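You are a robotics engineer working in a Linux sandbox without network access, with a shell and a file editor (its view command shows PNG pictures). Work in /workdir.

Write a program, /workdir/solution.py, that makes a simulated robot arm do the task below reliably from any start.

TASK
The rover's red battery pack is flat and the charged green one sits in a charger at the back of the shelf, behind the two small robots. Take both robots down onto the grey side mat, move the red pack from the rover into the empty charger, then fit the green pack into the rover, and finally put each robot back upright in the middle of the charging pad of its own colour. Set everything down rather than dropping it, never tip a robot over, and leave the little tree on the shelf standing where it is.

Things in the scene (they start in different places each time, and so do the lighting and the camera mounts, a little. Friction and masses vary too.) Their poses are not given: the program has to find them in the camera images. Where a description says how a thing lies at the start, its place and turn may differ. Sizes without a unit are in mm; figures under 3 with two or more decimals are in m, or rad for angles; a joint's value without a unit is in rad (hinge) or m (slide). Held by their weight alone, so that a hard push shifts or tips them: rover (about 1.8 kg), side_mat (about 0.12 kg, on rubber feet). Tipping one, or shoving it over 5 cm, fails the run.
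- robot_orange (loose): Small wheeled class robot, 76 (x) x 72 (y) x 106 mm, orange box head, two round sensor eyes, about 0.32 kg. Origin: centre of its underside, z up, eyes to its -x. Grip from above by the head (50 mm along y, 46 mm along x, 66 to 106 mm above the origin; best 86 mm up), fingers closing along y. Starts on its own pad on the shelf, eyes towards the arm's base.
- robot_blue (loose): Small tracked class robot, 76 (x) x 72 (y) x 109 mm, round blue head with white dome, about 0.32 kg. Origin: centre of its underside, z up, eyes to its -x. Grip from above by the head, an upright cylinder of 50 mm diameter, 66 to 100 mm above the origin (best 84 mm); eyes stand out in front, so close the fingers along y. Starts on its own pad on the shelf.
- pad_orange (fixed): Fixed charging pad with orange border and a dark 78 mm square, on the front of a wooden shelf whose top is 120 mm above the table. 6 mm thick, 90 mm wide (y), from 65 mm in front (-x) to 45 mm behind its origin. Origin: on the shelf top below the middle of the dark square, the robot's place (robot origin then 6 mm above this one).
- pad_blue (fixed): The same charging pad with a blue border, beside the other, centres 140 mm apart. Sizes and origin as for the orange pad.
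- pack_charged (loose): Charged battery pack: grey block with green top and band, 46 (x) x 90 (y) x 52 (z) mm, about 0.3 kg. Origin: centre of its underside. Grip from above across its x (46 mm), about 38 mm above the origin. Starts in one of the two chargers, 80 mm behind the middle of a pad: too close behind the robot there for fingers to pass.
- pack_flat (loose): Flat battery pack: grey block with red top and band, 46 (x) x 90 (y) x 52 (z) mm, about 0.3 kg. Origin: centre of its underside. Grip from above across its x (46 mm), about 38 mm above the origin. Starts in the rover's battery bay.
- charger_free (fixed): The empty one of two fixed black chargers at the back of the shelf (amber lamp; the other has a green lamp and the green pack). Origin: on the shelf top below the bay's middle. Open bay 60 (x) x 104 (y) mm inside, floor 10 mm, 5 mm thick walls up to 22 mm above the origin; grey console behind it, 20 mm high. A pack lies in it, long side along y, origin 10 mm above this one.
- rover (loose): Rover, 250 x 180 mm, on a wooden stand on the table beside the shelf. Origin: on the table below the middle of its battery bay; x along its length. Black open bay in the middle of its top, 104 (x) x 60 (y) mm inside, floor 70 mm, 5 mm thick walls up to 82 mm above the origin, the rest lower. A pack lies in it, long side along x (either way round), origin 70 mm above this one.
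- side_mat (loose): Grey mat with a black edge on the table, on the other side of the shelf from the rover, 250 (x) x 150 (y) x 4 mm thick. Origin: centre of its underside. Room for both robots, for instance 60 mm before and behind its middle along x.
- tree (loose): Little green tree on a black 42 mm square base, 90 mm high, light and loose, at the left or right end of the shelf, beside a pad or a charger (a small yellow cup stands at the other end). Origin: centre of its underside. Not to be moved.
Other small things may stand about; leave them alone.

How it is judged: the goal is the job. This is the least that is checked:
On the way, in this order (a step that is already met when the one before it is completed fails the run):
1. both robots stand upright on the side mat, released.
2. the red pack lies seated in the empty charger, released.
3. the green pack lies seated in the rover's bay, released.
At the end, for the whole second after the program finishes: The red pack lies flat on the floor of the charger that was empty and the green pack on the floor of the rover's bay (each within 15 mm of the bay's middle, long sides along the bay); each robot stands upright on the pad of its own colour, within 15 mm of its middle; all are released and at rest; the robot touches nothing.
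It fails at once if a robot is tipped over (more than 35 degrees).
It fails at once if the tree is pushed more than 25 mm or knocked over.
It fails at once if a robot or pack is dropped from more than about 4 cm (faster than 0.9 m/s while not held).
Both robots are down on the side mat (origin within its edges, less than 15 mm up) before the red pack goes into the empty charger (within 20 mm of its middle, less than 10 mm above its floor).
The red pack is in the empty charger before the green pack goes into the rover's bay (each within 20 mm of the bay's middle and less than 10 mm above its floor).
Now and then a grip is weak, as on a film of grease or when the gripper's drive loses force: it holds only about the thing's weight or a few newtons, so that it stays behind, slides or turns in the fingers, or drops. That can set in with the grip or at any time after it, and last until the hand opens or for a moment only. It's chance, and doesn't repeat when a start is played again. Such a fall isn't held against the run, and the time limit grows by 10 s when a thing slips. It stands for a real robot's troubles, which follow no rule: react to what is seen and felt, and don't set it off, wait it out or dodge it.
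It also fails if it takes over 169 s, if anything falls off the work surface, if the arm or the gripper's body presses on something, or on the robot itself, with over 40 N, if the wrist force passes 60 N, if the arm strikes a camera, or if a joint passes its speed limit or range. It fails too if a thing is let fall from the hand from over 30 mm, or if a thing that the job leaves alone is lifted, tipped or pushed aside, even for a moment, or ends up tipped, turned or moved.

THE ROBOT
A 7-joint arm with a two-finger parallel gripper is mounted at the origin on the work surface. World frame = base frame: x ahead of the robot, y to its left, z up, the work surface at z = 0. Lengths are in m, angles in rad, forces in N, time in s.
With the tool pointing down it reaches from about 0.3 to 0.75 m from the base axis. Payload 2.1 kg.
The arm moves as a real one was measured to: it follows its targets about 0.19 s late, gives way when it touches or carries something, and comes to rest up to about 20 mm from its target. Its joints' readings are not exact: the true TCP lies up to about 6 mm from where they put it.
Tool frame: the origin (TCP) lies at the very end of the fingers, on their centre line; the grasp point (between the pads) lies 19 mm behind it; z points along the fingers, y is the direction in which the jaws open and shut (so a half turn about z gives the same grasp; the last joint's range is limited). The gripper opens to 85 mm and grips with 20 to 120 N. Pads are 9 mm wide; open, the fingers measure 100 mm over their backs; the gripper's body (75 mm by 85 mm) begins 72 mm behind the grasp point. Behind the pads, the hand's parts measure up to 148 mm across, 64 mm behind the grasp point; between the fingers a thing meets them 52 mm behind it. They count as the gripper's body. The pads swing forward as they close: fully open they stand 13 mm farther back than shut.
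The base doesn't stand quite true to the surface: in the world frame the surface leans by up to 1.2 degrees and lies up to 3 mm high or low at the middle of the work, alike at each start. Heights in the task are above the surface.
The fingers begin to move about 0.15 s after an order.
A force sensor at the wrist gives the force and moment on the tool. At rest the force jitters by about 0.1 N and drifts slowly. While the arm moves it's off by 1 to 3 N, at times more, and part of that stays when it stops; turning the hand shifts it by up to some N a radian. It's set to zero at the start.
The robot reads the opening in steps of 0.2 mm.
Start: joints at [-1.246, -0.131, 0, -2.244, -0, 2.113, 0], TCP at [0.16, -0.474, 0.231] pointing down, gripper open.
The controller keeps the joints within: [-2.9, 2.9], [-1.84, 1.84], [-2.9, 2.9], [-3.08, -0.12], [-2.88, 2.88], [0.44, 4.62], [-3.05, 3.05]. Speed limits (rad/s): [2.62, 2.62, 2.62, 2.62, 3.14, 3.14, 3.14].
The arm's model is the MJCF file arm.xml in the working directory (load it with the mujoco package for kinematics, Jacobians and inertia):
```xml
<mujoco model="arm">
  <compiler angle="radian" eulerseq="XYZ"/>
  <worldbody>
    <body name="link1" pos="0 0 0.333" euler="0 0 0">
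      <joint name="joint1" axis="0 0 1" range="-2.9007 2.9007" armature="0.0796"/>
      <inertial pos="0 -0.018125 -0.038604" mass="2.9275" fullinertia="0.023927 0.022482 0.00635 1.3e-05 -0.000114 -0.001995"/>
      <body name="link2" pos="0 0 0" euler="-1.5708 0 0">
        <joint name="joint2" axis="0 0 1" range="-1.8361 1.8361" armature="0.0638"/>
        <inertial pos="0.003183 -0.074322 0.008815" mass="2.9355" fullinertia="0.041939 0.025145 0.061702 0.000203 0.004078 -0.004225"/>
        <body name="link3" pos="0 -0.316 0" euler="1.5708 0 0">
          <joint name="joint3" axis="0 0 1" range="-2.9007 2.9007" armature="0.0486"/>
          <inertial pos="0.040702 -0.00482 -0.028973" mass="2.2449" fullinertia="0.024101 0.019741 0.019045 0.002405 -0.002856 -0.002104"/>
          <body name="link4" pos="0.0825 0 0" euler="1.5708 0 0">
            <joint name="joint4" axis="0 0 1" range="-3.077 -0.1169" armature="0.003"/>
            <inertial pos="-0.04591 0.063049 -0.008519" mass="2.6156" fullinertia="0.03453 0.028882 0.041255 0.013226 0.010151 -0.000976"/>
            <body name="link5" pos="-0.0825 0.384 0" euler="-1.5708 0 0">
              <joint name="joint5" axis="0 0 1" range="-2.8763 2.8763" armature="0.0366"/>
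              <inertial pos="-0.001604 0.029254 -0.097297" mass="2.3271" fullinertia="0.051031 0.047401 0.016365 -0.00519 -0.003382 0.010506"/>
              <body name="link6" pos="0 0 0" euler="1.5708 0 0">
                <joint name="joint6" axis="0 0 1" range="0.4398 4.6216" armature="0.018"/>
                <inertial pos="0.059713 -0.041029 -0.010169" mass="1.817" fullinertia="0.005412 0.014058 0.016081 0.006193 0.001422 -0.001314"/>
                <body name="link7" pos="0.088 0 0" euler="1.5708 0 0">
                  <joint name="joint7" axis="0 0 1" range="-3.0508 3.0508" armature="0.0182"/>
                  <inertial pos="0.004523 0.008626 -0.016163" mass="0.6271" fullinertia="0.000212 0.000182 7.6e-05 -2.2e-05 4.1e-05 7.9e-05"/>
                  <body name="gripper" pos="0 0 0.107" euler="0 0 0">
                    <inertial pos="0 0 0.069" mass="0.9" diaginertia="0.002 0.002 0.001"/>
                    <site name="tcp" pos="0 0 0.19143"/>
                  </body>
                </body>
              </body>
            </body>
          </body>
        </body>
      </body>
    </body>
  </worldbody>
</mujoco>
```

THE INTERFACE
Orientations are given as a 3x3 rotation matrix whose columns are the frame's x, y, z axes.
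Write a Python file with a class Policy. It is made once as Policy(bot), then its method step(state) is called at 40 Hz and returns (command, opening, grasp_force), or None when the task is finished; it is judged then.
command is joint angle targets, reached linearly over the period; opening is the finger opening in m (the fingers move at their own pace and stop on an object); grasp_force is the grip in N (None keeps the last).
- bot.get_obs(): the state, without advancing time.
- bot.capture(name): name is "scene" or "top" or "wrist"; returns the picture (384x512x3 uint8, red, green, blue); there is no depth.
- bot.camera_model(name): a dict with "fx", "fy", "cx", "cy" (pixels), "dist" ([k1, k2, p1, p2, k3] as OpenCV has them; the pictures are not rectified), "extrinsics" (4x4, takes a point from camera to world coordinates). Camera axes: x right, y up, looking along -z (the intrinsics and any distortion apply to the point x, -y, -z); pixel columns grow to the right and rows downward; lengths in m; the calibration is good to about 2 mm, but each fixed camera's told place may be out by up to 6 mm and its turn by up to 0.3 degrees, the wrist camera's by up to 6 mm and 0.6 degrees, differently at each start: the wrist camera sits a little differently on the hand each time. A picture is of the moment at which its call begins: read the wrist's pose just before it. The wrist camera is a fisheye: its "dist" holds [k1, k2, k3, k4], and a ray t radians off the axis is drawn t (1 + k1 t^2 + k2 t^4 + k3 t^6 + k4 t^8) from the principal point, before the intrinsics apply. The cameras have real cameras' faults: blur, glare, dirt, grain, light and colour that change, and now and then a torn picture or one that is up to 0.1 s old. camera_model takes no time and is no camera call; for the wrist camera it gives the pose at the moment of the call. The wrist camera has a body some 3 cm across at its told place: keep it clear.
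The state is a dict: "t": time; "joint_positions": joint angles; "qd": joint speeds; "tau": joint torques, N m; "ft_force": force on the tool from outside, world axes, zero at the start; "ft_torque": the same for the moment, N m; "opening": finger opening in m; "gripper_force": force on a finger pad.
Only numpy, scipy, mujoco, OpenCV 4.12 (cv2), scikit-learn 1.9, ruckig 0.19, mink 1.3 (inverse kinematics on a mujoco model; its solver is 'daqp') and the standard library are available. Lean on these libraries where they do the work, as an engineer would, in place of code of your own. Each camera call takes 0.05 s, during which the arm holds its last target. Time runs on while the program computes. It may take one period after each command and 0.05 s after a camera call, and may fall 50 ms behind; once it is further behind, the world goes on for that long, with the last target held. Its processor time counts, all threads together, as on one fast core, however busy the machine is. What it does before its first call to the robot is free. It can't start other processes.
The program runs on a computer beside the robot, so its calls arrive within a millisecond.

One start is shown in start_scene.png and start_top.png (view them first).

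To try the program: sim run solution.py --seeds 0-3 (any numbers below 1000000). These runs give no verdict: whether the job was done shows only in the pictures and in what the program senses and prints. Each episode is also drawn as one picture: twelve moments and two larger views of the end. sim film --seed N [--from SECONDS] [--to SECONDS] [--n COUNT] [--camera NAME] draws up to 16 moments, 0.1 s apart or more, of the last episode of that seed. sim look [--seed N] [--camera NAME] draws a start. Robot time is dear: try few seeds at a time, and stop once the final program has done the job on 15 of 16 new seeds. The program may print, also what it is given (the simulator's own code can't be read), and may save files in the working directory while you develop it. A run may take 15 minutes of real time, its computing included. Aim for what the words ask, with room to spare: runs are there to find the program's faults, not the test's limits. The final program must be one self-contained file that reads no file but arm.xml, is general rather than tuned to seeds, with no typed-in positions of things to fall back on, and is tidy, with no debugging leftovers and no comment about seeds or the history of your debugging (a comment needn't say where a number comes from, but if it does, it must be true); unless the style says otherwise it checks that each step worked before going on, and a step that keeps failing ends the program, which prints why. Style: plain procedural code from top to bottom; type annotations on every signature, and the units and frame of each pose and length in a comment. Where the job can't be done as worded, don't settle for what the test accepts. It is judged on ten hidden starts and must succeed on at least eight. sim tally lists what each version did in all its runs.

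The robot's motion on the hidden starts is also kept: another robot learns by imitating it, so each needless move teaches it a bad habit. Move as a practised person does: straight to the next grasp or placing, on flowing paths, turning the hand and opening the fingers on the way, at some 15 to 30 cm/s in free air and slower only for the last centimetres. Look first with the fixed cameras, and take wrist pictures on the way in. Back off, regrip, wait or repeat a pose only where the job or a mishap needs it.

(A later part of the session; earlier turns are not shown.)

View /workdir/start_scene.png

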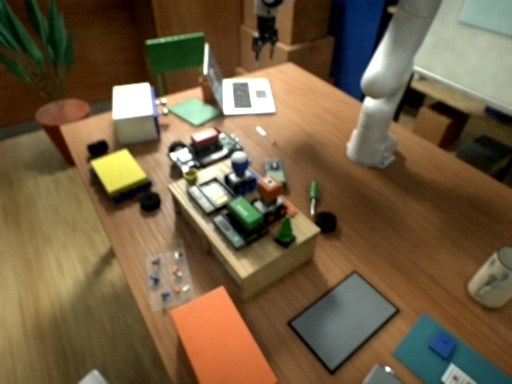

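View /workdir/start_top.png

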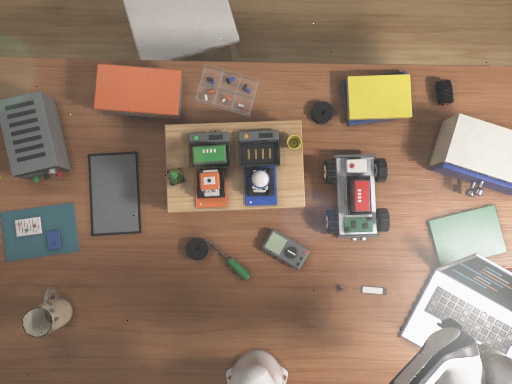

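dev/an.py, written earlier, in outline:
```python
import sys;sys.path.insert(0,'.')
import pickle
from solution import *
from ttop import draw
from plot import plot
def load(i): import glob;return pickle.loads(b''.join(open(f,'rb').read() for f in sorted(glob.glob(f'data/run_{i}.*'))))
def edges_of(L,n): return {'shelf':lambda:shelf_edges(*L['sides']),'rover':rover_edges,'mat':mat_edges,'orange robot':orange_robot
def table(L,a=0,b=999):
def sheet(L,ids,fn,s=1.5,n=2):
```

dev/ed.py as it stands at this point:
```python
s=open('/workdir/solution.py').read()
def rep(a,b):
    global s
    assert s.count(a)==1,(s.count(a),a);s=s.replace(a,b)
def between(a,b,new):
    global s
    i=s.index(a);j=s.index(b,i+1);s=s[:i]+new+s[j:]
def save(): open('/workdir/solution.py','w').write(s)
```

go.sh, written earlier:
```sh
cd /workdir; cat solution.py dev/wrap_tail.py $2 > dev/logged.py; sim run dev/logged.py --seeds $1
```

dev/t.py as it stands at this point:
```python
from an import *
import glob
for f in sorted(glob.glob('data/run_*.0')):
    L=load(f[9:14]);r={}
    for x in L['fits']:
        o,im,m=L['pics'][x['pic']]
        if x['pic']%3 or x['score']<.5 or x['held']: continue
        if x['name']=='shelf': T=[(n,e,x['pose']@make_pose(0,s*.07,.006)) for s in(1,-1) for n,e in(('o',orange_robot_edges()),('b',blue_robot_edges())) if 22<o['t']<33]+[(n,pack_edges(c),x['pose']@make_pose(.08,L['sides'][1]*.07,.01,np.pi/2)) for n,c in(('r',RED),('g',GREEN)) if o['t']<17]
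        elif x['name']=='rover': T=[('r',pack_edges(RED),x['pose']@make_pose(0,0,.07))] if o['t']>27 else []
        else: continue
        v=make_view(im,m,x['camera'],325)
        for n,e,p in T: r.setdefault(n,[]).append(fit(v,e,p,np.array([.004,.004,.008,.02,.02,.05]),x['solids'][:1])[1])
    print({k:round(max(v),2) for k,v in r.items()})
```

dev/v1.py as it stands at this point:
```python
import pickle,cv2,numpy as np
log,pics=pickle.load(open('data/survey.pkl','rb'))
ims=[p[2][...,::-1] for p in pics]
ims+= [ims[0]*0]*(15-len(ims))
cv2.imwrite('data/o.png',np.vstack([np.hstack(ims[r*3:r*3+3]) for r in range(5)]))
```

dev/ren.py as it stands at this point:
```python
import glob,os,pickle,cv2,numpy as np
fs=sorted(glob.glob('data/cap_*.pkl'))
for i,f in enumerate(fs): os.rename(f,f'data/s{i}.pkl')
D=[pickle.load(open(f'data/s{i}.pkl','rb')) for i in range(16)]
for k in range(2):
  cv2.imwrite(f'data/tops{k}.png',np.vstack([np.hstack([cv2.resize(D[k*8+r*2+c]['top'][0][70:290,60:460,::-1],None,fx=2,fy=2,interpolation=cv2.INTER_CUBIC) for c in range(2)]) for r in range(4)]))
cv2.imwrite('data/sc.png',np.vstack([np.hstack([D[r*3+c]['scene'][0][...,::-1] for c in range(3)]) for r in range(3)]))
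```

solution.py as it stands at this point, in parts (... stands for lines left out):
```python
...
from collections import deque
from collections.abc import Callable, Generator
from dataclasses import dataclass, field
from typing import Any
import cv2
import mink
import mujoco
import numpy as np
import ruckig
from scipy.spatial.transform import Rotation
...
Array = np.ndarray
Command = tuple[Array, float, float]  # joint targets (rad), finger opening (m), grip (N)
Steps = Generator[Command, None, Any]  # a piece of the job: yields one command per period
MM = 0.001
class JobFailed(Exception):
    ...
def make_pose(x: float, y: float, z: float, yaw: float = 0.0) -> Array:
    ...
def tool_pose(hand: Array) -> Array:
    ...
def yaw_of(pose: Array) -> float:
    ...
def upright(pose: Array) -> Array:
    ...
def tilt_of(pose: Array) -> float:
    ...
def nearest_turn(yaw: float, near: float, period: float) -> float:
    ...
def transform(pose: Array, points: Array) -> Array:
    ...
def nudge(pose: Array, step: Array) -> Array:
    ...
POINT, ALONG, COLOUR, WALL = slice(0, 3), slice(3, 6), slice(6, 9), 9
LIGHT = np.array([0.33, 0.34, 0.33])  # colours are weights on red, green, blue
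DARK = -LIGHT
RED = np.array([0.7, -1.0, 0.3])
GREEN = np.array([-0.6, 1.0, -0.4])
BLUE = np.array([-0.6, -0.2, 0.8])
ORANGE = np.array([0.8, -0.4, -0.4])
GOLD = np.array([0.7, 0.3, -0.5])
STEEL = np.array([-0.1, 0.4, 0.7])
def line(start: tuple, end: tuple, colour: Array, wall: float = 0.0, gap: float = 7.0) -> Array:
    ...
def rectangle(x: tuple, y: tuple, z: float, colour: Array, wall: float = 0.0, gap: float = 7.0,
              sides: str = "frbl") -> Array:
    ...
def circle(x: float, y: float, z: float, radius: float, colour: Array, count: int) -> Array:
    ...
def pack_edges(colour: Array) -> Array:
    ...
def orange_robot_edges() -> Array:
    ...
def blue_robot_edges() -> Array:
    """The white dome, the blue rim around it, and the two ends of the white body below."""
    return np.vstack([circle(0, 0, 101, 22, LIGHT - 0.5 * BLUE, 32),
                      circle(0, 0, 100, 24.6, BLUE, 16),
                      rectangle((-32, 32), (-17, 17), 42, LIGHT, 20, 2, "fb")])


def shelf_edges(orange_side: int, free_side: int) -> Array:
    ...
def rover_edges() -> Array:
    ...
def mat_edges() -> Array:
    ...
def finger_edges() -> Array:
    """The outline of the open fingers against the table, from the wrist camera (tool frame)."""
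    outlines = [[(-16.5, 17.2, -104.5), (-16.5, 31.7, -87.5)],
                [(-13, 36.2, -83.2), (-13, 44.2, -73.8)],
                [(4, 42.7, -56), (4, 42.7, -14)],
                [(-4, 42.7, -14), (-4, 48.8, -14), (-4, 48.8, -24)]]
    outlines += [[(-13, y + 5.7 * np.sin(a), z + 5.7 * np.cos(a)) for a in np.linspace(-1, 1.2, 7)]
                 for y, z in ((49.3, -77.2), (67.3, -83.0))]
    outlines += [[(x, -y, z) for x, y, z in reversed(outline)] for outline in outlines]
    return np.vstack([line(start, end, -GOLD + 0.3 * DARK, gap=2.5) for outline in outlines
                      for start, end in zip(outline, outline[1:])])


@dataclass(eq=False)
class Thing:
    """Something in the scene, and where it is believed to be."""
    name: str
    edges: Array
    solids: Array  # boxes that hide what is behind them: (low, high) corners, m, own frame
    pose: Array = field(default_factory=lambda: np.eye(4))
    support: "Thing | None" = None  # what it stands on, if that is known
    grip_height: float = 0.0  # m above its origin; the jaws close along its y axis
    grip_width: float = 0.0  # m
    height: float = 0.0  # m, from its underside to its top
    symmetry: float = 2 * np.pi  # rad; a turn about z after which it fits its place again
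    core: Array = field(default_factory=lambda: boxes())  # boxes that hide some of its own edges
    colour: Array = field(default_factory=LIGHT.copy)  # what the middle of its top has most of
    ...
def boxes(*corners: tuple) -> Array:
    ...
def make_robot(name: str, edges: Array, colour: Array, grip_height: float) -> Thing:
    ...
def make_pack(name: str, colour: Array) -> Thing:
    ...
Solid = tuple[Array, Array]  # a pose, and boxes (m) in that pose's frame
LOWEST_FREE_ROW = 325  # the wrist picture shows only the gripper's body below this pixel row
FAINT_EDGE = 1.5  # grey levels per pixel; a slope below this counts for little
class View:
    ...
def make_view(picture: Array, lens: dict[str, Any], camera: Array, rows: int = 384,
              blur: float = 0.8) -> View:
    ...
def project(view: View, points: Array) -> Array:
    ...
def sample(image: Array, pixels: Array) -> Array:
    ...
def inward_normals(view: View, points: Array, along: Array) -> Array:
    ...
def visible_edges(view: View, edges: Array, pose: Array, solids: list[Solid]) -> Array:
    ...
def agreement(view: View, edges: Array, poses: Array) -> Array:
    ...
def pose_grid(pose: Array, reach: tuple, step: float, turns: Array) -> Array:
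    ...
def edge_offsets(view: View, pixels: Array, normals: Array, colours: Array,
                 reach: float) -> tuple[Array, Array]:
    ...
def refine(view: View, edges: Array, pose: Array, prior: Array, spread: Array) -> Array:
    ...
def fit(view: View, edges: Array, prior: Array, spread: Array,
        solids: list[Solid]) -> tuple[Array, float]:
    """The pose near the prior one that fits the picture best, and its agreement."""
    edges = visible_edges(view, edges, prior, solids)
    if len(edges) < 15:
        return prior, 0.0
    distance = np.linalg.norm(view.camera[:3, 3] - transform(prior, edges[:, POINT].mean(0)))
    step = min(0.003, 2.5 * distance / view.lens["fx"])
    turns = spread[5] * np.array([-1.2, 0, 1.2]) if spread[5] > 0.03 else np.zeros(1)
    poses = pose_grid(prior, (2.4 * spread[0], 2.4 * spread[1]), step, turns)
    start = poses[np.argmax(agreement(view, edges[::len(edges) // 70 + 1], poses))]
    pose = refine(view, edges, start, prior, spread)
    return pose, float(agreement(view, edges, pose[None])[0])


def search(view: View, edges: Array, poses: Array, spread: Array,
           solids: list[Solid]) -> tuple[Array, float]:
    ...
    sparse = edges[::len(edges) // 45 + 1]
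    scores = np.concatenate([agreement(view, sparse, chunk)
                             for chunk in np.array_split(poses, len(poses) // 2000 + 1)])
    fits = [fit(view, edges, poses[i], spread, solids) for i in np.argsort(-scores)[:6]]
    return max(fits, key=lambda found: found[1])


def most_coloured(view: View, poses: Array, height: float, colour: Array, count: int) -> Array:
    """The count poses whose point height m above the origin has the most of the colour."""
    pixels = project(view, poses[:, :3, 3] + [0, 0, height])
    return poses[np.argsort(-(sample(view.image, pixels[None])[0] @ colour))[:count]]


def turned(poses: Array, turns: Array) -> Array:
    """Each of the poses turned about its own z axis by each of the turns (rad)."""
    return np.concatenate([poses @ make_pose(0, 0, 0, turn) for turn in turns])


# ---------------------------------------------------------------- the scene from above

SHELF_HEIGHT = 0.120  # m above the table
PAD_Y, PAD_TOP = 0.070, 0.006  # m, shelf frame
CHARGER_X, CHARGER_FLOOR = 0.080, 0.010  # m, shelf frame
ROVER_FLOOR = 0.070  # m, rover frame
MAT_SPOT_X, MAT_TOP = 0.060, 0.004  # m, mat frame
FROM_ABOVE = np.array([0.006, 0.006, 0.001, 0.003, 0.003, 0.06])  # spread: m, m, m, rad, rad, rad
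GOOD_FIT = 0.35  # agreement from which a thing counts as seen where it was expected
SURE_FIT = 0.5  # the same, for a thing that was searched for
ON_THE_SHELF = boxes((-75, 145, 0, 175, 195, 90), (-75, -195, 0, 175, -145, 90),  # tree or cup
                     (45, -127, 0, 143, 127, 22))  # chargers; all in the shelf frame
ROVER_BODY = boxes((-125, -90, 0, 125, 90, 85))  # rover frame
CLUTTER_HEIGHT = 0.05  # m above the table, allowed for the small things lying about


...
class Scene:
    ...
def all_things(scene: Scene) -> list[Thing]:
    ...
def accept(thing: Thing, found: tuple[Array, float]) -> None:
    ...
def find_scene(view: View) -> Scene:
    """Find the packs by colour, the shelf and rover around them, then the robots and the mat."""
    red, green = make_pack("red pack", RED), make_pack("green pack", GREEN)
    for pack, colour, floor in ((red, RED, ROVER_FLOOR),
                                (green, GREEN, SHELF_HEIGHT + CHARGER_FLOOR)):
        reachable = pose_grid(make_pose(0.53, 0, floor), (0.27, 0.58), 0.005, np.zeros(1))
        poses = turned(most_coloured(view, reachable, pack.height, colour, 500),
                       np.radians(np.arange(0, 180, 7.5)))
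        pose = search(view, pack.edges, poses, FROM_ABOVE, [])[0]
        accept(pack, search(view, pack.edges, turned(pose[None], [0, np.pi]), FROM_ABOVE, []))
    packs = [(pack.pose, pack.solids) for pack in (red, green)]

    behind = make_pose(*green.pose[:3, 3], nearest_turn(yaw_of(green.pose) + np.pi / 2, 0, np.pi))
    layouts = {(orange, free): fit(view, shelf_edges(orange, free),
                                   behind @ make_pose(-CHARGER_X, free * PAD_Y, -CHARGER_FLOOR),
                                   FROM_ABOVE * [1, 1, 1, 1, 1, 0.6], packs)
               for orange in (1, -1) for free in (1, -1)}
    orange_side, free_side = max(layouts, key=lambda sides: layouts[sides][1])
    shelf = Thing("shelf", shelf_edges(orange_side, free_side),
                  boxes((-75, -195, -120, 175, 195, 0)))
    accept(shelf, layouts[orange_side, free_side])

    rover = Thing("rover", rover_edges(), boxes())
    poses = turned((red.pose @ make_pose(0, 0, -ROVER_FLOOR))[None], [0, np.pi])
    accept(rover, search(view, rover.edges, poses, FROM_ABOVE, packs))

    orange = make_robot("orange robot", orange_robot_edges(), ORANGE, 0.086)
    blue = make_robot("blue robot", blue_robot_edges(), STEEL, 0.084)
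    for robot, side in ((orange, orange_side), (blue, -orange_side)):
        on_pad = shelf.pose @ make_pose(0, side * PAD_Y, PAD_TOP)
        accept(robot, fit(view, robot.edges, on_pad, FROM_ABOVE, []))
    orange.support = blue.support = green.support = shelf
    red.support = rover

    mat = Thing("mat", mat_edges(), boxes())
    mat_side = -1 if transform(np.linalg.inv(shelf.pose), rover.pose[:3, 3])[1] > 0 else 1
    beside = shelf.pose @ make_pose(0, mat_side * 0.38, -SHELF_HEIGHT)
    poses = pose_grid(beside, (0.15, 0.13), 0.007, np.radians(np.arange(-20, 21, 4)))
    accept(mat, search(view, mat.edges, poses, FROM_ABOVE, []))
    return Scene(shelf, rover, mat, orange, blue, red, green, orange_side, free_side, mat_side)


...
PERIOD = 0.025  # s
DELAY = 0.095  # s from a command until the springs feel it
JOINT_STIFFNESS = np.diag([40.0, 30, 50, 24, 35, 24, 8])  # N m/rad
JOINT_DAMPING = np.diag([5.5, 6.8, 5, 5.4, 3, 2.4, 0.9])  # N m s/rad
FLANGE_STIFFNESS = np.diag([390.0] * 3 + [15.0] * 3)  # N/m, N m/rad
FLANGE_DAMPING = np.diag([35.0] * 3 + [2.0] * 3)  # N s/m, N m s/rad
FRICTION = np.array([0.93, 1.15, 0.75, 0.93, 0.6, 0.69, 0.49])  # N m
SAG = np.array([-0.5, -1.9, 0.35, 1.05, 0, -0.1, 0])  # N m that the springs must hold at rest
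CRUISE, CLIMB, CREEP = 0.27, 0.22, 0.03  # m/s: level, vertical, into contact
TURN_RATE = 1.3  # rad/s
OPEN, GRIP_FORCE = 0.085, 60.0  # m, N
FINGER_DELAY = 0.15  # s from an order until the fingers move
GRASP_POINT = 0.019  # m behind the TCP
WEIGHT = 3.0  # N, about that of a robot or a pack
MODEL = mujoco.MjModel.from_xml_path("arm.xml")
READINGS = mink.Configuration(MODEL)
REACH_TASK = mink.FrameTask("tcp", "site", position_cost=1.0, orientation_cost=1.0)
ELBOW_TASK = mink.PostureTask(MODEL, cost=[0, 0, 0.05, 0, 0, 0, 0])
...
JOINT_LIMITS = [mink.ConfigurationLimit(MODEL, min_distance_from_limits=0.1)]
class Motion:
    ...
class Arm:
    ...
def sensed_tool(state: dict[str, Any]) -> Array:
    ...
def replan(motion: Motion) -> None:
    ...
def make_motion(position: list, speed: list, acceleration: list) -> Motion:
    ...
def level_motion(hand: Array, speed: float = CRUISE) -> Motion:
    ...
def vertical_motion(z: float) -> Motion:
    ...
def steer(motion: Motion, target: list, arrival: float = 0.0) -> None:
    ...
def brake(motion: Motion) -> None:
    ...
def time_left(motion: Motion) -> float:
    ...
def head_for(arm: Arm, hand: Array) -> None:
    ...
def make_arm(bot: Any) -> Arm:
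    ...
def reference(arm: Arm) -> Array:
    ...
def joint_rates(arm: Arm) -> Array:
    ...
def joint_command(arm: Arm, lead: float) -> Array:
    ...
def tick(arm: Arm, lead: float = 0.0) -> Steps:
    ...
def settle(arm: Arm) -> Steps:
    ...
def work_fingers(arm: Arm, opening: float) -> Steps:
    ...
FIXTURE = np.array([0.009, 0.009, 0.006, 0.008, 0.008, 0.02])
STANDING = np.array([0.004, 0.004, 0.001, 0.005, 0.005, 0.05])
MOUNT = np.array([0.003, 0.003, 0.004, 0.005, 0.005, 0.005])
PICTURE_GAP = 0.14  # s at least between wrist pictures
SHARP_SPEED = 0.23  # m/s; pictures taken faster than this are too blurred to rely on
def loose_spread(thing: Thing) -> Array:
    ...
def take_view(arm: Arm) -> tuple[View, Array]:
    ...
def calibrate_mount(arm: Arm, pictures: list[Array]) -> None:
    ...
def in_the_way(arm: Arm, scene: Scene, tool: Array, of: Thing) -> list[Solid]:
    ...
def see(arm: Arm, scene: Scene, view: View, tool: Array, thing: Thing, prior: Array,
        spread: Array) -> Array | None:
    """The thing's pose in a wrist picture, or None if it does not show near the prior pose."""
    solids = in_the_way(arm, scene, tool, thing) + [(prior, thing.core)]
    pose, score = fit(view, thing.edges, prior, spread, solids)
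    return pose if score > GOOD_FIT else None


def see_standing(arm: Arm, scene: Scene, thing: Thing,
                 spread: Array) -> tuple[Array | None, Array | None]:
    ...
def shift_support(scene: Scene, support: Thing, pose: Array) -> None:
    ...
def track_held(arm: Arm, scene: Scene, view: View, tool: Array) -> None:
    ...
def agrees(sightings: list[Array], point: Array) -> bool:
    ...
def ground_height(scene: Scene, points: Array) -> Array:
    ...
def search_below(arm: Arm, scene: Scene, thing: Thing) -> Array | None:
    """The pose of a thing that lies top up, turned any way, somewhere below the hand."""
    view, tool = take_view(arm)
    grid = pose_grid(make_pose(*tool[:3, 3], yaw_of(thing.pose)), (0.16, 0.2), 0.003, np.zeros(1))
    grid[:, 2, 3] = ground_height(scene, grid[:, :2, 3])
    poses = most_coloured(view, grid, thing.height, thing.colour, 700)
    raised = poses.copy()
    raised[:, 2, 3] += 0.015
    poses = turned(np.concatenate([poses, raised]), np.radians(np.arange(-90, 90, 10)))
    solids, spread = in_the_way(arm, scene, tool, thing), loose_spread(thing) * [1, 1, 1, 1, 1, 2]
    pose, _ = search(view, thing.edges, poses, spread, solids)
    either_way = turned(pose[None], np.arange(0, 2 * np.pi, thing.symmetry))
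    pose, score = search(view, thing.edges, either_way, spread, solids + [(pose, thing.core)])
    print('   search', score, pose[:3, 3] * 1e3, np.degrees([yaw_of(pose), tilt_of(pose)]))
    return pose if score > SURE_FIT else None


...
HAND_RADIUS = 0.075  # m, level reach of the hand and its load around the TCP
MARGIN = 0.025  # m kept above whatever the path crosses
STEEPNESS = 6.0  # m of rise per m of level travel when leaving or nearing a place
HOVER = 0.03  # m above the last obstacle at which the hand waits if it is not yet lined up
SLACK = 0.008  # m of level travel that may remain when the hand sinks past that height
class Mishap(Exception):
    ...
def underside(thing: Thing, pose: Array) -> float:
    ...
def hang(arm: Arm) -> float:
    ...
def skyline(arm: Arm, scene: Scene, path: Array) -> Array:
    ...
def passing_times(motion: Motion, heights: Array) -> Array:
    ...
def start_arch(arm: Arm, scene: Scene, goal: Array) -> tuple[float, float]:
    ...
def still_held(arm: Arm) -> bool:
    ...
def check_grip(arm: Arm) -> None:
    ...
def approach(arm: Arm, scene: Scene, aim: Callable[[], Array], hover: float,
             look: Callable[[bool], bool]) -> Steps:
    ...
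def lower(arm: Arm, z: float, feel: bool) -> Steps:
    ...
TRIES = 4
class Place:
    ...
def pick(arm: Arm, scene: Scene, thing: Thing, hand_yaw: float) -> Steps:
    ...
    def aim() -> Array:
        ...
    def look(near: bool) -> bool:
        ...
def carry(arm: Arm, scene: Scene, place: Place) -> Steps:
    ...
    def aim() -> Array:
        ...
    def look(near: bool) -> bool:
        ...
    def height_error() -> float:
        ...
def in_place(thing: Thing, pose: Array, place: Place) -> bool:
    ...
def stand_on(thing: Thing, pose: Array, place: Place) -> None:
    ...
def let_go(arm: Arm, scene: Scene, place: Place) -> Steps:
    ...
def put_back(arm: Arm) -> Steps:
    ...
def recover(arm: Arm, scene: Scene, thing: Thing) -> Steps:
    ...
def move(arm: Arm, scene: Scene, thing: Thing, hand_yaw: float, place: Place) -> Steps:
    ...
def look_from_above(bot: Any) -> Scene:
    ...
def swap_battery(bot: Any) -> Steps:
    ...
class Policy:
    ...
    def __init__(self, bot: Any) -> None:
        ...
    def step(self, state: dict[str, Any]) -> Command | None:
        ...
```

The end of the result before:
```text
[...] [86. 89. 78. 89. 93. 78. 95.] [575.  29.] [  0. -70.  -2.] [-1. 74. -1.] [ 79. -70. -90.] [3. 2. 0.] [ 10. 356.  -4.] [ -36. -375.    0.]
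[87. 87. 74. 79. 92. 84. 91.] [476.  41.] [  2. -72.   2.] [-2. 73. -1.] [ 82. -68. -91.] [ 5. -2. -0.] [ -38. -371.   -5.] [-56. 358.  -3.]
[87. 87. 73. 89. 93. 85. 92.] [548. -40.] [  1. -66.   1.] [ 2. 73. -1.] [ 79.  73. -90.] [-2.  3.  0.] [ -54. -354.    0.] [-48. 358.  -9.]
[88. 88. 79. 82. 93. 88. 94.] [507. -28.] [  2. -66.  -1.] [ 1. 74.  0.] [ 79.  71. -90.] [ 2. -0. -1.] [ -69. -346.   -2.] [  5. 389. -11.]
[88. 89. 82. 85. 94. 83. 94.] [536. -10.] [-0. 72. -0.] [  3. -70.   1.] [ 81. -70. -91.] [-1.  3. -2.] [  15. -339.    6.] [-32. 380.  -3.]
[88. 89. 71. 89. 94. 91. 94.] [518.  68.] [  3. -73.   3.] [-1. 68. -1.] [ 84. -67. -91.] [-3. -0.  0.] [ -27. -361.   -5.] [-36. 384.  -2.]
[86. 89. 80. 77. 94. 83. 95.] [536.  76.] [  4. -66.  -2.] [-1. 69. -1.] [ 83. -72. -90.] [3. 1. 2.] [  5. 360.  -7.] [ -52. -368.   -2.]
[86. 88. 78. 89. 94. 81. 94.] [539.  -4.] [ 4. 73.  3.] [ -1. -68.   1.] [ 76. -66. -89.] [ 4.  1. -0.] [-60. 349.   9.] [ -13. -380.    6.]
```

```bash
cd /workdir; rm data/top_*; cat > dev/t.py <<'E'
from an import *
import glob
core=boxes((-22,-22,66,22,22,98));r={}
for f in sorted(glob.glob('data/run_*.0')):
    L=load(f[9:14])
    for x in L['fits']:
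        o,im,m=L['pics'][x['pic']];T=[]
        if x['score']<.5: continue
        if 'robot' in x['name'] and x['pic']%2: T=[('true '+x['name'][0]+'H'*x['held'],edges_of(L,x['name']),x['pose'],x['solids'])]
        if x['name']=='shelf' and 22<o['t']<33: T=[('false '+n,e,x['pose']@make_pose(0,s*.07,.006),x['solids'][:1]) for s in(1,-1) for n,e in(('o',orange_robot_edges()),('b',blue_robot_edges()))]
        if x['name']=='shelf' and 37<o['t']<40: T=[('false '+n,e,x['pose']@make_pose(0,s*.07,.006),x['solids'][:1]) for s in(1,-1) for n,e in(('o',orange_robot_edges()),('b',blue_robot_edges())) if s*(x['tool'][1,3]-x['pose'][1,3])<-.02]
        if not T: continue
        v=make_view(im,m,x['camera'],325)
        for n,e,p,sol in T:
            sol=sol+[(p,core)];r.setdefault(n,[]).append((fit(v,e,p,np.array([.004,.004,.003,.006,.006,.05]),sol)[1],len(visible_edges(v,e,p,sol)),len(e)))
np.set_printoptions(precision=2)
for k,v in r.items():
    v=np.array(v);print(k,len(v),'n',np.percentile(v[:,1],[0,5,50,100]),v[0,2],'score(n>=35)',np.percentile(v[v[:,1]>=35,0],[0,2,10,50,90,98,100]))
E
python dev/t.py
```

```text
true o 47 n [16.  41.2 68.  68. ] 68.0 score(n>=35) [0.61 0.64 0.72 0.82 0.88 0.88 0.9 ]
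true oH 143 n [61. 63. 65. 68.] 68.0 score(n>=35) [0.67 0.73 0.75 0.8  0.84 0.85 0.86]
true b 41 n [44. 50. 65. 71.] 82.0 score(n>=35) [0.61 0.63 0.65 0.75 0.84 0.87 0.88]
true bH 144 n [62. 63. 63. 65.] 82.0 score(n>=35) [0.37 0.38 0.45 0.77 0.86 0.87 0.88]
false o 228 n [ 0.  0. 30. 68.] 68.0 score(n>=35) [0.05 0.07 0.1  0.21 0.36 0.43 0.44]
false b 228 n [ 0.  0. 39. 82.] 82.0 score(n>=35) [-0.13  0.03  0.08  0.17  0.3   0.4   0.49]
```

```bash
cd /workdir; cat > dev/t.py <<'E'
from an import *
import glob
core=boxes((-22,-22,66,22,22,98));r=[]
for f in sorted(glob.glob('data/run_*.0')):
    L=load(f[9:14])
    for x in L['fits']:
        o,im,m=L['pics'][x['pic']]
        if not('blue' in x['name'] and x['held'] and x['pic']%2): continue
        v=make_view(im,m,x['camera'],325);e=blue_robot_edges();p,s=fit(v,e,x['pose'],x['spread'],x['solids'])
        big=cv2.resize(im[120:330,200:400,::-1],None,fx=2,fy=2,interpolation=cv2.INTER_CUBIC);draw(big,v,e,p,2,[200,120],solids=x['solids']);r.append((s,f[9:14],o['t'],(p-x['pose'])[:3,3]*1e3,big))
r.sort(key=lambda a:a[0])
for a in r[:24:3]: print(a[:4])
o=[a[4] for a in r[:24:3]];cv2.imwrite('data/o.png',np.vstack([np.hstack(o[:4]),np.hstack(o[4:8])]))
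E
python dev/t.py
```

View /workdir/data/o.png

```text
(0.3711772859096527, '97770', 37.725, array([-0.1, -0.1, -0. ]))
(0.3826897442340851, '00956', 13.525, array([-0.5, -0.1,  0.5]))
(0.40150102972984314, '00956', 37.85, array([-1.4, -0.2,  1. ]))
(0.408853679895401, '00956', 37.5, array([-1.3, -0.2,  0.8]))
(0.44108304381370544, '00956', 36.45, array([-0.9, -0.3,  0.6]))
(0.4607640504837036, '18371', 14.0667, array([-0.7, -0. ,  0.5]))
(0.4831082224845886, '00956', 14.925, array([-0.1, -0. ,  0. ]))
(0.4887981116771698, '00956', 14.575, array([-0.1, -0. , -0. ]))
```

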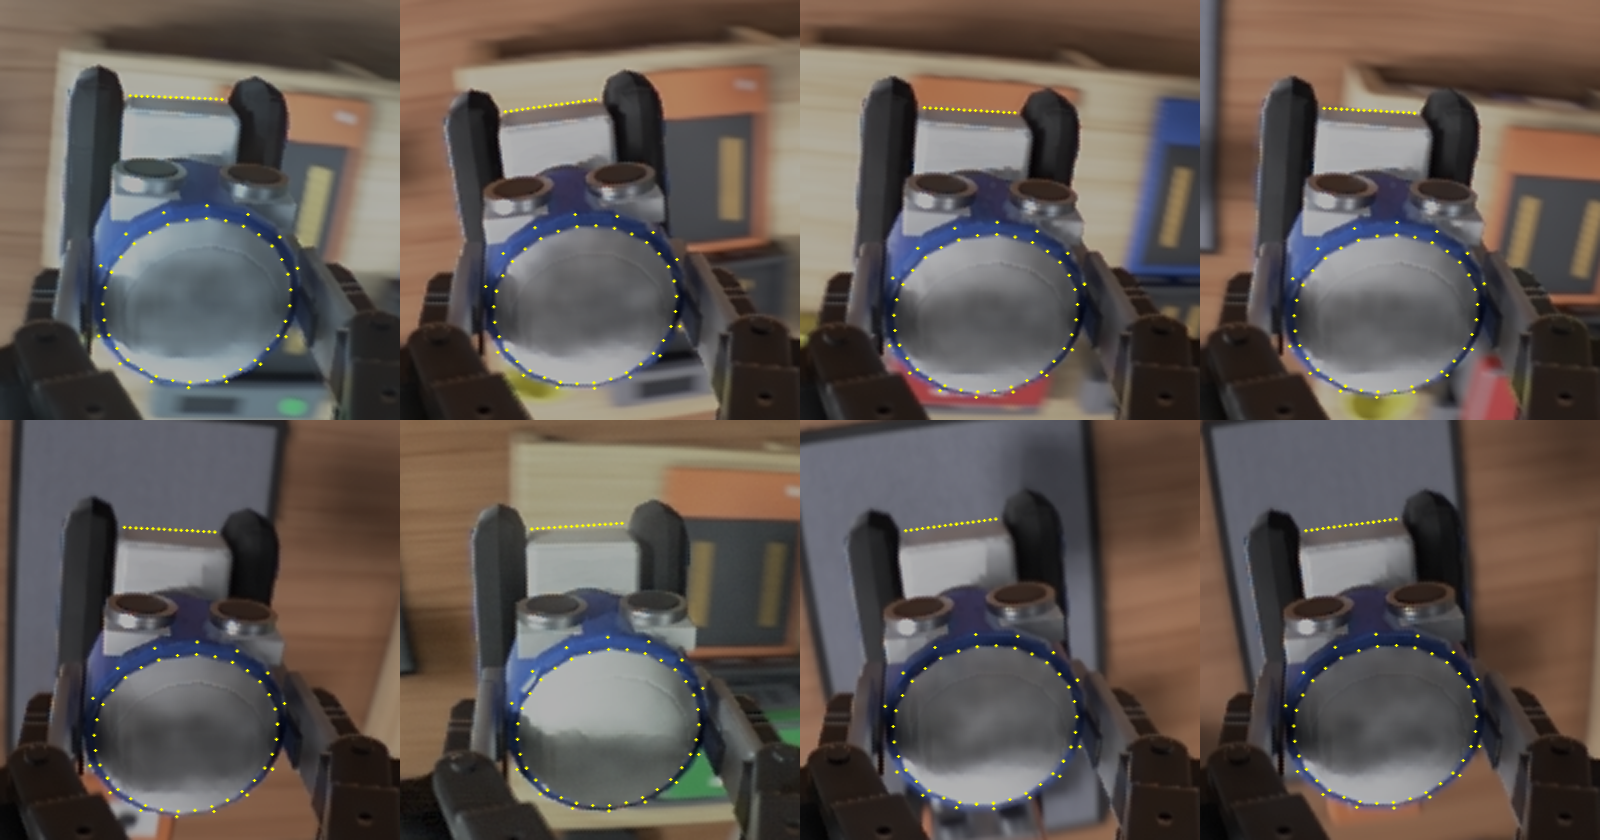

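```bash
cd /workdir; cat > dev/e6.py <<'E'
from ed import *
rep('42, LIGHT, 20, 2, "fb")','42, LIGHT, gap=2.5, sides="fb")')
rep('if len(edges) < 15:','if len(edges) < 35:')
rep('''    return pose if score > GOOD_FIT else None''','''    loose = thing.grip_width > 0 and thing is not arm.held
    return pose if score > (SURE_FIT if loose else GOOD_FIT) else None''')
rep('''GOOD_FIT = 0.35  # agreement from which a thing counts as seen where it was expected
SURE_FIT = 0.5  # the same, for a thing that was searched for''','''GOOD_FIT = 0.35  # agreement from which a thing counts as seen where it must be
SURE_FIT = 0.5  # the same, for a robot or pack that may be elsewhere''')
save()
E
python dev/e6.py; cat > dev/t.py <<'E'
from an import *
import glob
E=blue_robot_edges();S={0:[],1:[]}
for f in sorted(glob.glob('data/run_*.0')):
    L=load(f[9:14]);r=[];k=0
    for x in [x for x in L['fits'] if 'blue' in x['name']]:
        o,im,m=L['pics'][x['pic']];v=make_view(im,m,x['camera'],325);p,sc=fit(v,E,x['pose'],x['spread'],x['solids']);S[x['held']].append(sc)
        if o['t']<20: r.append(np.degrees(yaw_of(p)-yaw_of(x['tool'])))
    print(np.array(r[4::2]))
for v in S.values(): print(np.percentile(v,[0,2,10,50])*100)
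E
python dev/t.py
cat > dev/inj.py <<'E'

# development only: open the fingers briefly to imitate a drop
_P2=Policy
class Policy(_P2):
    until=-1
    def step(s,st):
        r=_P2.step(s,st);a=_A.get('arm')
        if r is None: return r
        if not hasattr(s,'plan'): s.plan=list(PLANS[int(s.id)%len(PLANS)] if s.id not in BYID else PLANS[BYID[s.id]]);s.n=0;s.prev=None;print('plan',s.plan)
        if a.held is not s.prev:
            s.prev=a.held
            if a.held: s.p0=reference(a)
        if a.held and s.plan and a.held.name.startswith(s.plan[0][0]):
            kind,val=s.plan[0][1:];p=reference(a);d=np.hypot(*(p-s.p0)[:2]);vz=a.vertical.profile.current_velocity[0]
            if (kind=='up' and p[2]-s.p0[2]>val) or (kind=='far' and d>val) or (kind=='down' and vz<-.02 and d>.1 and p[2]-hang(a)<val):
                print('INJECT',round(st['t'],2),s.plan.pop(0));s.until=st['t']+.2
        return (r[0],.085,r[2]) if st['t']<s.until else r
BYID={'55839':0,'97770':1,'30902':2,'25520':3}
PLANS=[[('orange','down',.10),('red','up',.02),('green','far',.2)],[('blue','up',.005),('red','far',.33),('green','down',.17)],[('red','down',.22),('green','up',.02),('orange','down',.21)],[('red','far',.005),('green','far',.005),('blue','far',.05)]]
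E
rm data/run_*; time bash dev/go.sh 6-9 dev/inj.py | grep -v contact
```

```text
[6.8 7.  6.7 6.8 6.9 6.5 6.5 6.3 6.9 7.4]
[1.5 1.6 1.6 1.8 1.9 1.8 1.8 1.9 1.8]
[2.  2.4 2.8 2.5 2.8 2.8 2.8 2.8 2.7]
[-1.7 -2.1 -2.3 -2.2 -2.  -2.  -1.9 -1.5 -0.3]
[ 2.9 -2.4 -2.6 -2.4 -2.7 -2.6 -2.8 -3.1 -2.7 -1.7]
[ 0.1 -2.1 -2.1 -2.8 -3.3 -3.6 -4.  -4.5 -3.5]
[ 3.9 -1.6 -1.8 -1.8 -2.  -2.5 -2.2 -2.  -1.9 -1.7]
[-0.5 -0.3 -1.4 -1.5 -1.6 -1.1 -1.7 -1.6 -2. ]
[ 0.  49.5 66.5 74.3]
[48.1 63.2 75.9 82.4]
seed 6: ran (37.49 s, 1.44 s of it while the program computed)
  peaks (forces smoothed over 0.04 s; joint_speed as a share of its limit): {'wrist_N': 16.26, 'joint_speed': 0.61}
  printed:
    log 55839
    plan [('orange', 'down', 0.1), ('red', 'up', 0.02), ('green', 'far', 0.2)]
    INJECT 7.6 ('orange', 'down', 0.1)
       placed [-3.5 -6.3  0.4] [0.1 0. ]
    8.6 s: the orange robot is on the mat.
       placed [ 1.5 -1.1  1.5] [0.1 0.1]
    16.2 s: the blue robot is on the mat.
    INJECT 21.25 ('red', 'up', 0.02)
    21.5 s: trouble with the red pack: it slides in the fingers.
    The red pack has slid out of the fingers.
       placed [-277.1  107.2  -63.1] [-94.    0.9]
       placed [-1.8  0.5  0.3] [179.5   2.3]
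    28.1 s: the red pack is in the empty charger.
    INJECT 31.73 ('green', 'far', 0.2)
    32.4 s: trouble with the green pack: it slipped out of the fingers.
       search 0.2888358235359192 [ 382.9 -559.9   13.7] [-166.1    0.2]
       search 0.293708860874176 [ 365.7 -591.7   -3.4] [106.8   0.2]
       search 0.25884485244750977 [ 369.9 -591.8   -3.6] [-68.4   0.2]
    Stopped at 35.7 s: cannot find the green pack lying top up.
seed 7: ran (54.94 s, 0.72 s of it while the program computed)
  peaks (forces smoothed over 0.04 s; joint_speed as a share of its limit): {'wrist_N': 6.96, 'joint_speed': 0.6}
  printed:
    log 97770
    plan [('blue', 'up', 0.005), ('red', 'far', 0.33), ('green', 'down', 0.17)]
       placed [ 2.1 -1.1 -0.4] [0.4 0.1]
    8.6 s: the orange robot is on the mat.
    INJECT 12.33 ('blue', 'up', 0.005)
    13.0 s: trouble with the blue robot: it slipped out of the fingers.
       placed [140.1 451.1 118.5] [-11.4   0.1]
       placed [ 0.6 -0.2  0.6] [-0.3  0.2]
    20.6 s: the blue robot is on the mat.
       placed [-1.4 -1.7 -1.4] [0.2 1.1]
    29.3 s: the red pack is in the empty charger.
       placed [ 3.7 -0.5  0.3] [179.8   1.5]
    35.3 s: the green pack is in the rover.
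       placed [ 1.9  0.9 -2.8] [0.3 0.3]
    44.4 s: the blue robot is on its pad.
       placed [ 2.2 -0.9 -1. ] [1.1 0.2]
    52.5 s: the orange robot is on its pad.
seed 8: ran (53.53 s, 1.53 s of it while the program computed)
  peaks (forces smoothed over 0.04 s; joint_speed as a share of its limit): {'wrist_N': 16.3, 'joint_speed': 0.61}
  printed:
    log 30902
    plan [('red', 'down', 0.22), ('green', 'up', 0.02), ('orange', 'down', 0.21)]
       placed [ 0.2 -0.3  0.8] [-1.2  0.3]
    9.0 s: the blue robot is on the mat.
       placed [0.3 0.3 1.1] [0.  0.1]
    16.7 s: the orange robot is on the mat.
    INJECT 23.98 ('red', 'down', 0.22)
       placed [12.6 -2.6  6.2] [-177.2    5.2]
       placed [12.3 -2.5  6.1] [-177.3    4.8]
       placed [12.4 -2.3  5.8] [-177.2    4.7]
       placed [11.7 -2.1  5.3] [-177.5    3.8]
       placed [11.7 -2.1  4.9] [-177.6    4.2]
       placed [11.9 -2.1  4.5] [-177.6    4.6]
    26.0 s: trouble with the red pack: it is not seen standing well in its place.
       placed [11.9 -2.2  4.5] [-177.5    4.6]
       placed [-0.7  0.4  0.5] [-179.6    1.8]
    29.3 s: the red pack is in the empty charger.
    INJECT 31.93 ('green', 'up', 0.02)
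    32.6 s: trouble with the green pack: it slipped out of the fingers.
       placed [147.5 430.   56.7] [-95.3   1. ]
       placed [ 0.3 -0.4 -0.4] [0.2 0.7]
    39.8 s: the green pack is in the rover.
    INJECT 47.36 ('orange', 'down', 0.21)
    48.0 s: trouble with the orange robot: it slipped out of the fingers.
       search 0.35349297523498535 [600.7 -18.4 122.5] [-85.6   0.1]
       search 0.3737795650959015 [599.1 -18.9 136.2] [-86.9   0. ]
       search 0.33772850036621094 [602.3 -20.1 143.3] [-83.3   0. ]
    Stopped at 51.7 s: cannot find the orange robot lying top up.
seed 9: ran (27.94 s, 1.54 s of it while the program computed)
  peaks (forces smoothed over 0.04 s; joint_speed as a share of its limit): {'wrist_N': 7.98, 'joint_speed': 0.61}
  printed:
    log 25520
    plan [('red', 'far', 0.005), ('green', 'far', 0.005), ('blue', 'far', 0.05)]
       placed [-0.9 -1.4 -0.5] [-1.3  0.3]
    9.1 s: the orange robot is on the mat.
       placed [-0.1  0.4  0.2] [-0.9  0.1]
    16.8 s: the blue robot is on the mat.
    INJECT 22.27 ('red', 'far', 0.005)
    22.9 s: trouble with the red pack: it slipped out of the fingers.
       search 0.2938344180583954 [530.9 273.7  -6.3] [83.3  0.5]
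       search 0.28054893016815186 [552.9 248.   -3.2] [-178.2    0.4]
       search 0.22356116771697998 [540.7 254.4   0.4] [43.9  0.1]
    Stopped at 26.2 s: cannot find the red pack lying top up.
seed 6 drawn, picture: /workdir/pics/film_78_6.png
seed 7 drawn, picture: /workdir/pics/film_78_7.png
seed 8 drawn, picture: /workdir/pics/film_78_8.png
seed 9 drawn, picture: /workdir/pics/film_78_9.png
4 run

real	3m4.140s
user	0m0.050s
sys	0m0.022s
```

```bash
cd /workdir; python - <<'E'
import cv2,numpy as np
cv2.imwrite('data/o.png',np.vstack([cv2.imread(f'pics/film_78_{s}.png')[675:] for s in (6,8,9)]))
E
```

View /workdir/data/o.png

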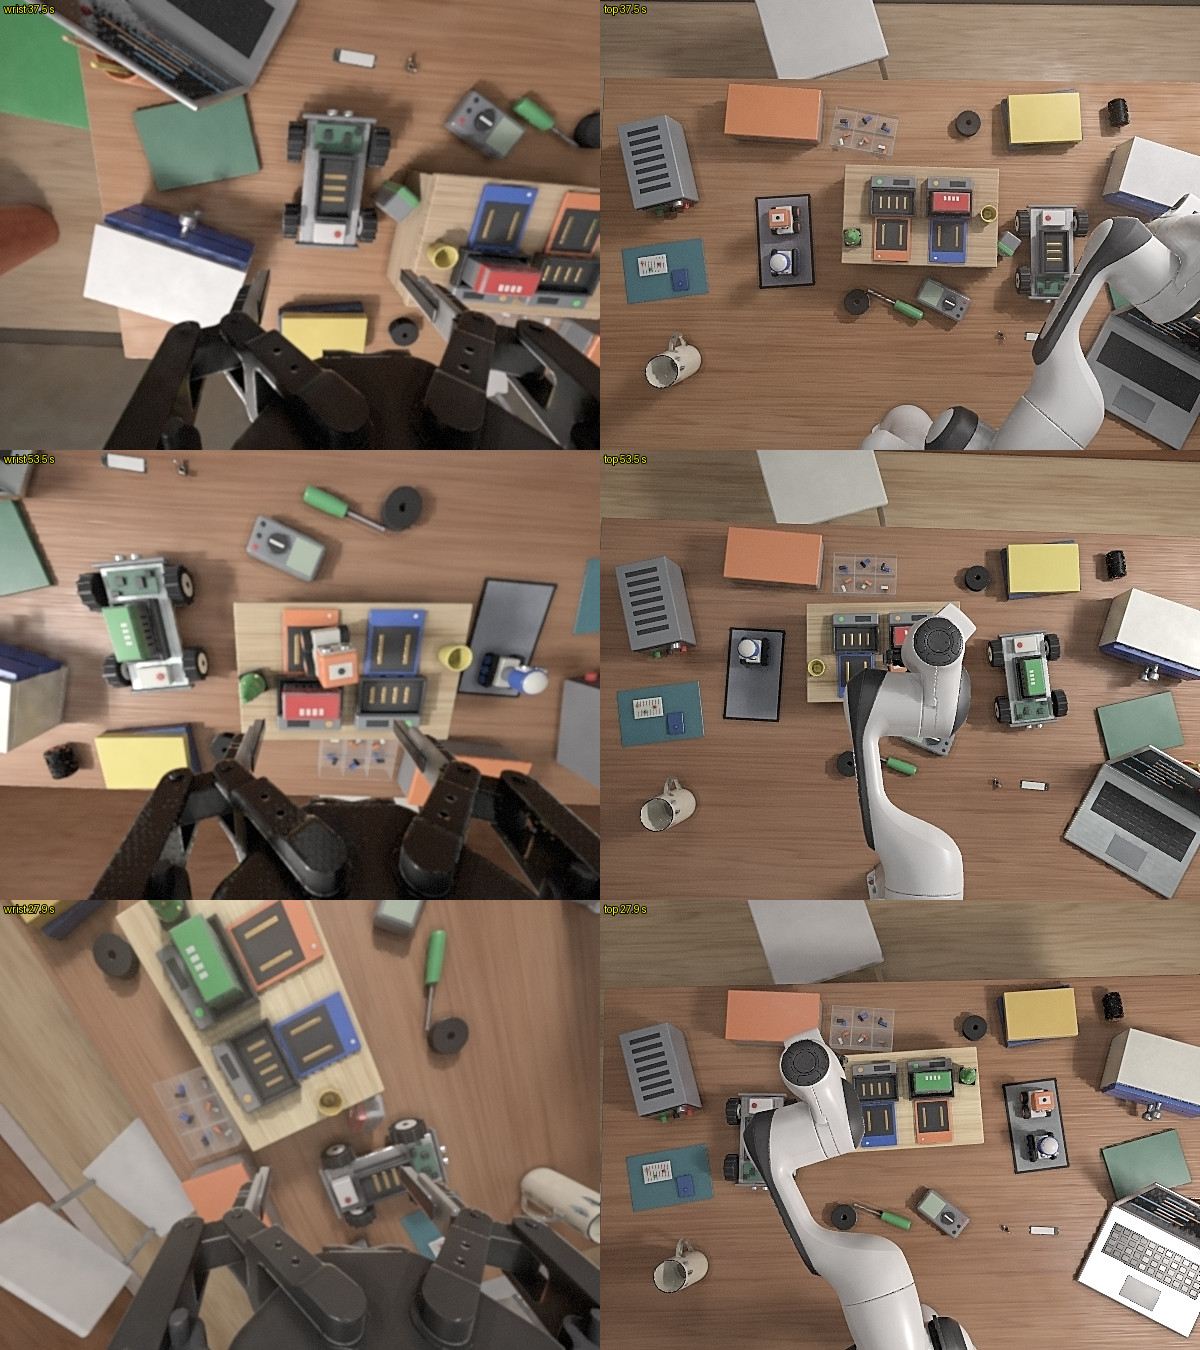

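```bash
cd /workdir; cat > dev/e7.py <<'E'
from ed import *
between('def most_coloured','def turned','''def most_coloured(view: View, poses: Array, thing: Thing, count: int) -> Array:
    """The count poses at which a ring on the thing's top shows the most of its colour."""
    ring = circle(0, 0, (thing.height - 0.002) / MM, 18, thing.colour, 8)[:, None, POINT]
    amount = sample(view.image, project(view, poses[:, :3, 3] + ring)).mean(0) @ thing.colour
    return poses[np.argsort(-amount)[:count]]


''')
rep('''    for pack, colour, floor in ((red, RED, ROVER_FLOOR),
                                (green, GREEN, SHELF_HEIGHT + CHARGER_FLOOR)):''','''    for pack, floor in ((red, ROVER_FLOOR), (green, SHELF_HEIGHT + CHARGER_FLOOR)):''')
rep('most_coloured(view, reachable, pack.height, colour, 500)','most_coloured(view, reachable, pack, 500)')
rep('most_coloured(view, grid, thing.height, thing.colour, 700)','most_coloured(view, grid, thing, 900)')
rep('what the middle of its top has most of','what its top has most of')
save()
E
python dev/e7.py; cat > dev/t.py <<'E'
from an import *
import glob,types,time,solution as S,io,contextlib
rng=np.random.default_rng(0)
def trial(L,sc,i,th,mount):
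    o,im,m=L['pics'][i];bot=types.SimpleNamespace(get_obs=lambda:o,capture=lambda n:im)
    arm=types.SimpleNamespace(bot=bot,lens=m,mount=mount,state=o,held=None)
    with contextlib.redirect_stdout(io.StringIO()) as f: p=search_below(arm,sc,th)
    return p,f.getvalue().strip()
for id in ('30902','97770','55839'):
    L=load(id);m=L['top'][0][2];sc=find_scene(make_view(np.median([t[1] for t in L['top']],0),m,m['extrinsics'],blur=.6));x=L['fits'][-1];mount=np.linalg.inv(x['tool'])@x['camera']
    T={t.name:t for t in all_things(sc)};seen=set()
    for x in L['fits']:
        if x['score']>.5 and not x['held']: T[x['name']].pose=x['pose']
        o=L['pics'][x['pic']][0];th=T[x['name']];key=(th.name,o['t']//6)
        if th.grip_width and not x['held'] and x['score']>.7 and abs(o['qd']).max()<.3 and key not in seen and x['tool'][2,3]>x['pose'][2,3]+th.height:
            seen.add(key);th.pose=x['pose']@make_pose(0,0,0,rng.uniform(-1.2,1.2));t=time.process_time();p,s=trial(L,sc,x['pic'],th,mount);th.pose=x['pose']
            print(th.name,'%.1f %.2fs'%(o['t'],time.process_time()-t),s[:12],None if p is None else ((p-x['pose'])[:3,3]*1e3,round(np.degrees(yaw_of(p)-yaw_of(x['pose'])))))
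    if id=='30902':
        for i in (-5,-3,-1): print('dropped',trial(L,sc,i,sc.orange,mount)[1])
E
python dev/t.py
```

```text
red pack 25.8 0.43s search 0.714 (array([-0.8,  1. ,  1.2]), 0)
green pack 30.5 0.43s search 0.826 (array([-2.4, -4.4,  4.1]), -1)
dropped search 0.8090794682502747 [566.2  25.8 113.7] [12.   0.1]
dropped search 0.8105649948120117 [564.2  23.5 117.5] [11.7  0.1]
dropped search 0.7895788550376892 [565.1  22.8 114.4] [10.7  0.1]
orange robot 3.3 0.36s search 0.831 (array([-2.4, -0.1,  4.8]), 1)
green pack 30.0 0.43s search 0.774 (array([ 0.7, -0.2, -0.3]), 0)
green pack 30.5 0.43s search 0.784 (array([ 0.9,  0.3, -0. ]), 0)
orange robot 3.4 0.36s search 0.840 (array([-3.4, -1.9,  6.7]), 0)
blue robot 10.8 0.36s search 0.796 (array([-2. ,  1.2,  6.9]), 6)
red pack 22.8 0.42s search 0.890 (array([ 0.6,  1.3, -0.5]), 0)
green pack 28.8 0.50s search 0.762 (array([-0.1, -0.1, -0.9]), 0)
```

```bash
cd /workdir; cat > dev/t.py <<'E'
from an import *
from scipy.optimize import least_squares
log,pics=pickle.load(open('data/survey.pkl','rb'));d=pickle.load(open('data/s0.pkl','rb'))
V=[make_view(pics[i][2],pics[i][1],pics[i][1]['extrinsics']) for i in(10,11)]+[make_view(d['top'][0],d['top_m'],d['top_m']['extrinsics'])]
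for uv in ([(171,223),(139,287),(431,166)],):
    r=least_squares(lambda p:np.concatenate([project(v,p)-u for v,u in zip(V,uv)]).astype(float),[.6,-.5,.1],diff_step=1e-3);print(r.x*1e3,r.fun)
ys=[]
for i in range(16):
    d=pickle.load(open(f'data/s{i}.pkl','rb'));sc=find_scene(make_view(np.median(d['top'],0),d['top_m'],d['top_m']['extrinsics'],blur=.6));print((sc.mat.pose@make_pose(.06,0,0))[:2,3]*1e3,sc.rover.pose[:2,3]*1e3,end=' | ')
E
python dev/t.py; sed -n '/^# ---.* looking with the wrist/,$p' solution.py | grep -n "lambda\|print('"; grep -n lambda solution.py; wc -l solution.py
```

```text
[ 632.9 -537.3    6. ] [ 4.5  0.1 -1.  -0.9  6.1 -2. ]
[ 493.  -316.2] [441.6 411. ] | [ 606.6 -405.2] [519.5 321. ] | [ 641.  -377.2] [576.5 351.2] | [ 490.9 -308.8] [451.7 418.3] | [625.8 422.2] [ 578.5 -305.8] | [ 541.8 -413.4] [483.8 312.6] | [560.6 337. ] [ 482.5 -382.5] | [ 530.3 -321.1] [504.8 400.4] | [594.5 407.5] [ 541.6 -323.5] | [ 603.5 -336. ] [523.6 400.9] | [ 607.9 -348. ] [570.5 381.3] | [ 597.6 -353.7] [535.7 360. ] | [504.9 468.2] [ 479.1 -267.1] | [ 575.1 -391.9] [518.8 358.7] | [501.  356.8] [ 445.4 -364.4] | [ 513.8 -315.1] [460.9 431.3] | 118:    print('   search', score, pose[:3, 3] * 1e3, np.degrees([yaw_of(pose), tilt_of(pose)]))
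348:        print('   contact', touched, (sensed_tool(arm.state)[:3, 3] - aim()[:3]) * 1e3)
360:    print('   placed', off[:3, 3] * 1e3, np.degrees([yaw_of(off), tilt_of(off)]))
466:    near, far = sorted(sides, key=lambda robot: sides[robot] != scene.mat_side)
196:    pose: Array = field(default_factory=lambda: np.eye(4))
202:    core: Array = field(default_factory=lambda: boxes())  # boxes that hide some of its own edges
389:    return max(fits, key=lambda found: found[1])
463:    orange_side, free_side = max(layouts, key=lambda sides: layouts[sides][1])
541:    in_hand: Array = field(default_factory=lambda: np.eye(4))  # held thing's pose, tool frame
1161:    near, far = sorted(sides, key=lambda robot: sides[robot] != scene.mat_side)
1194 solution.py
```

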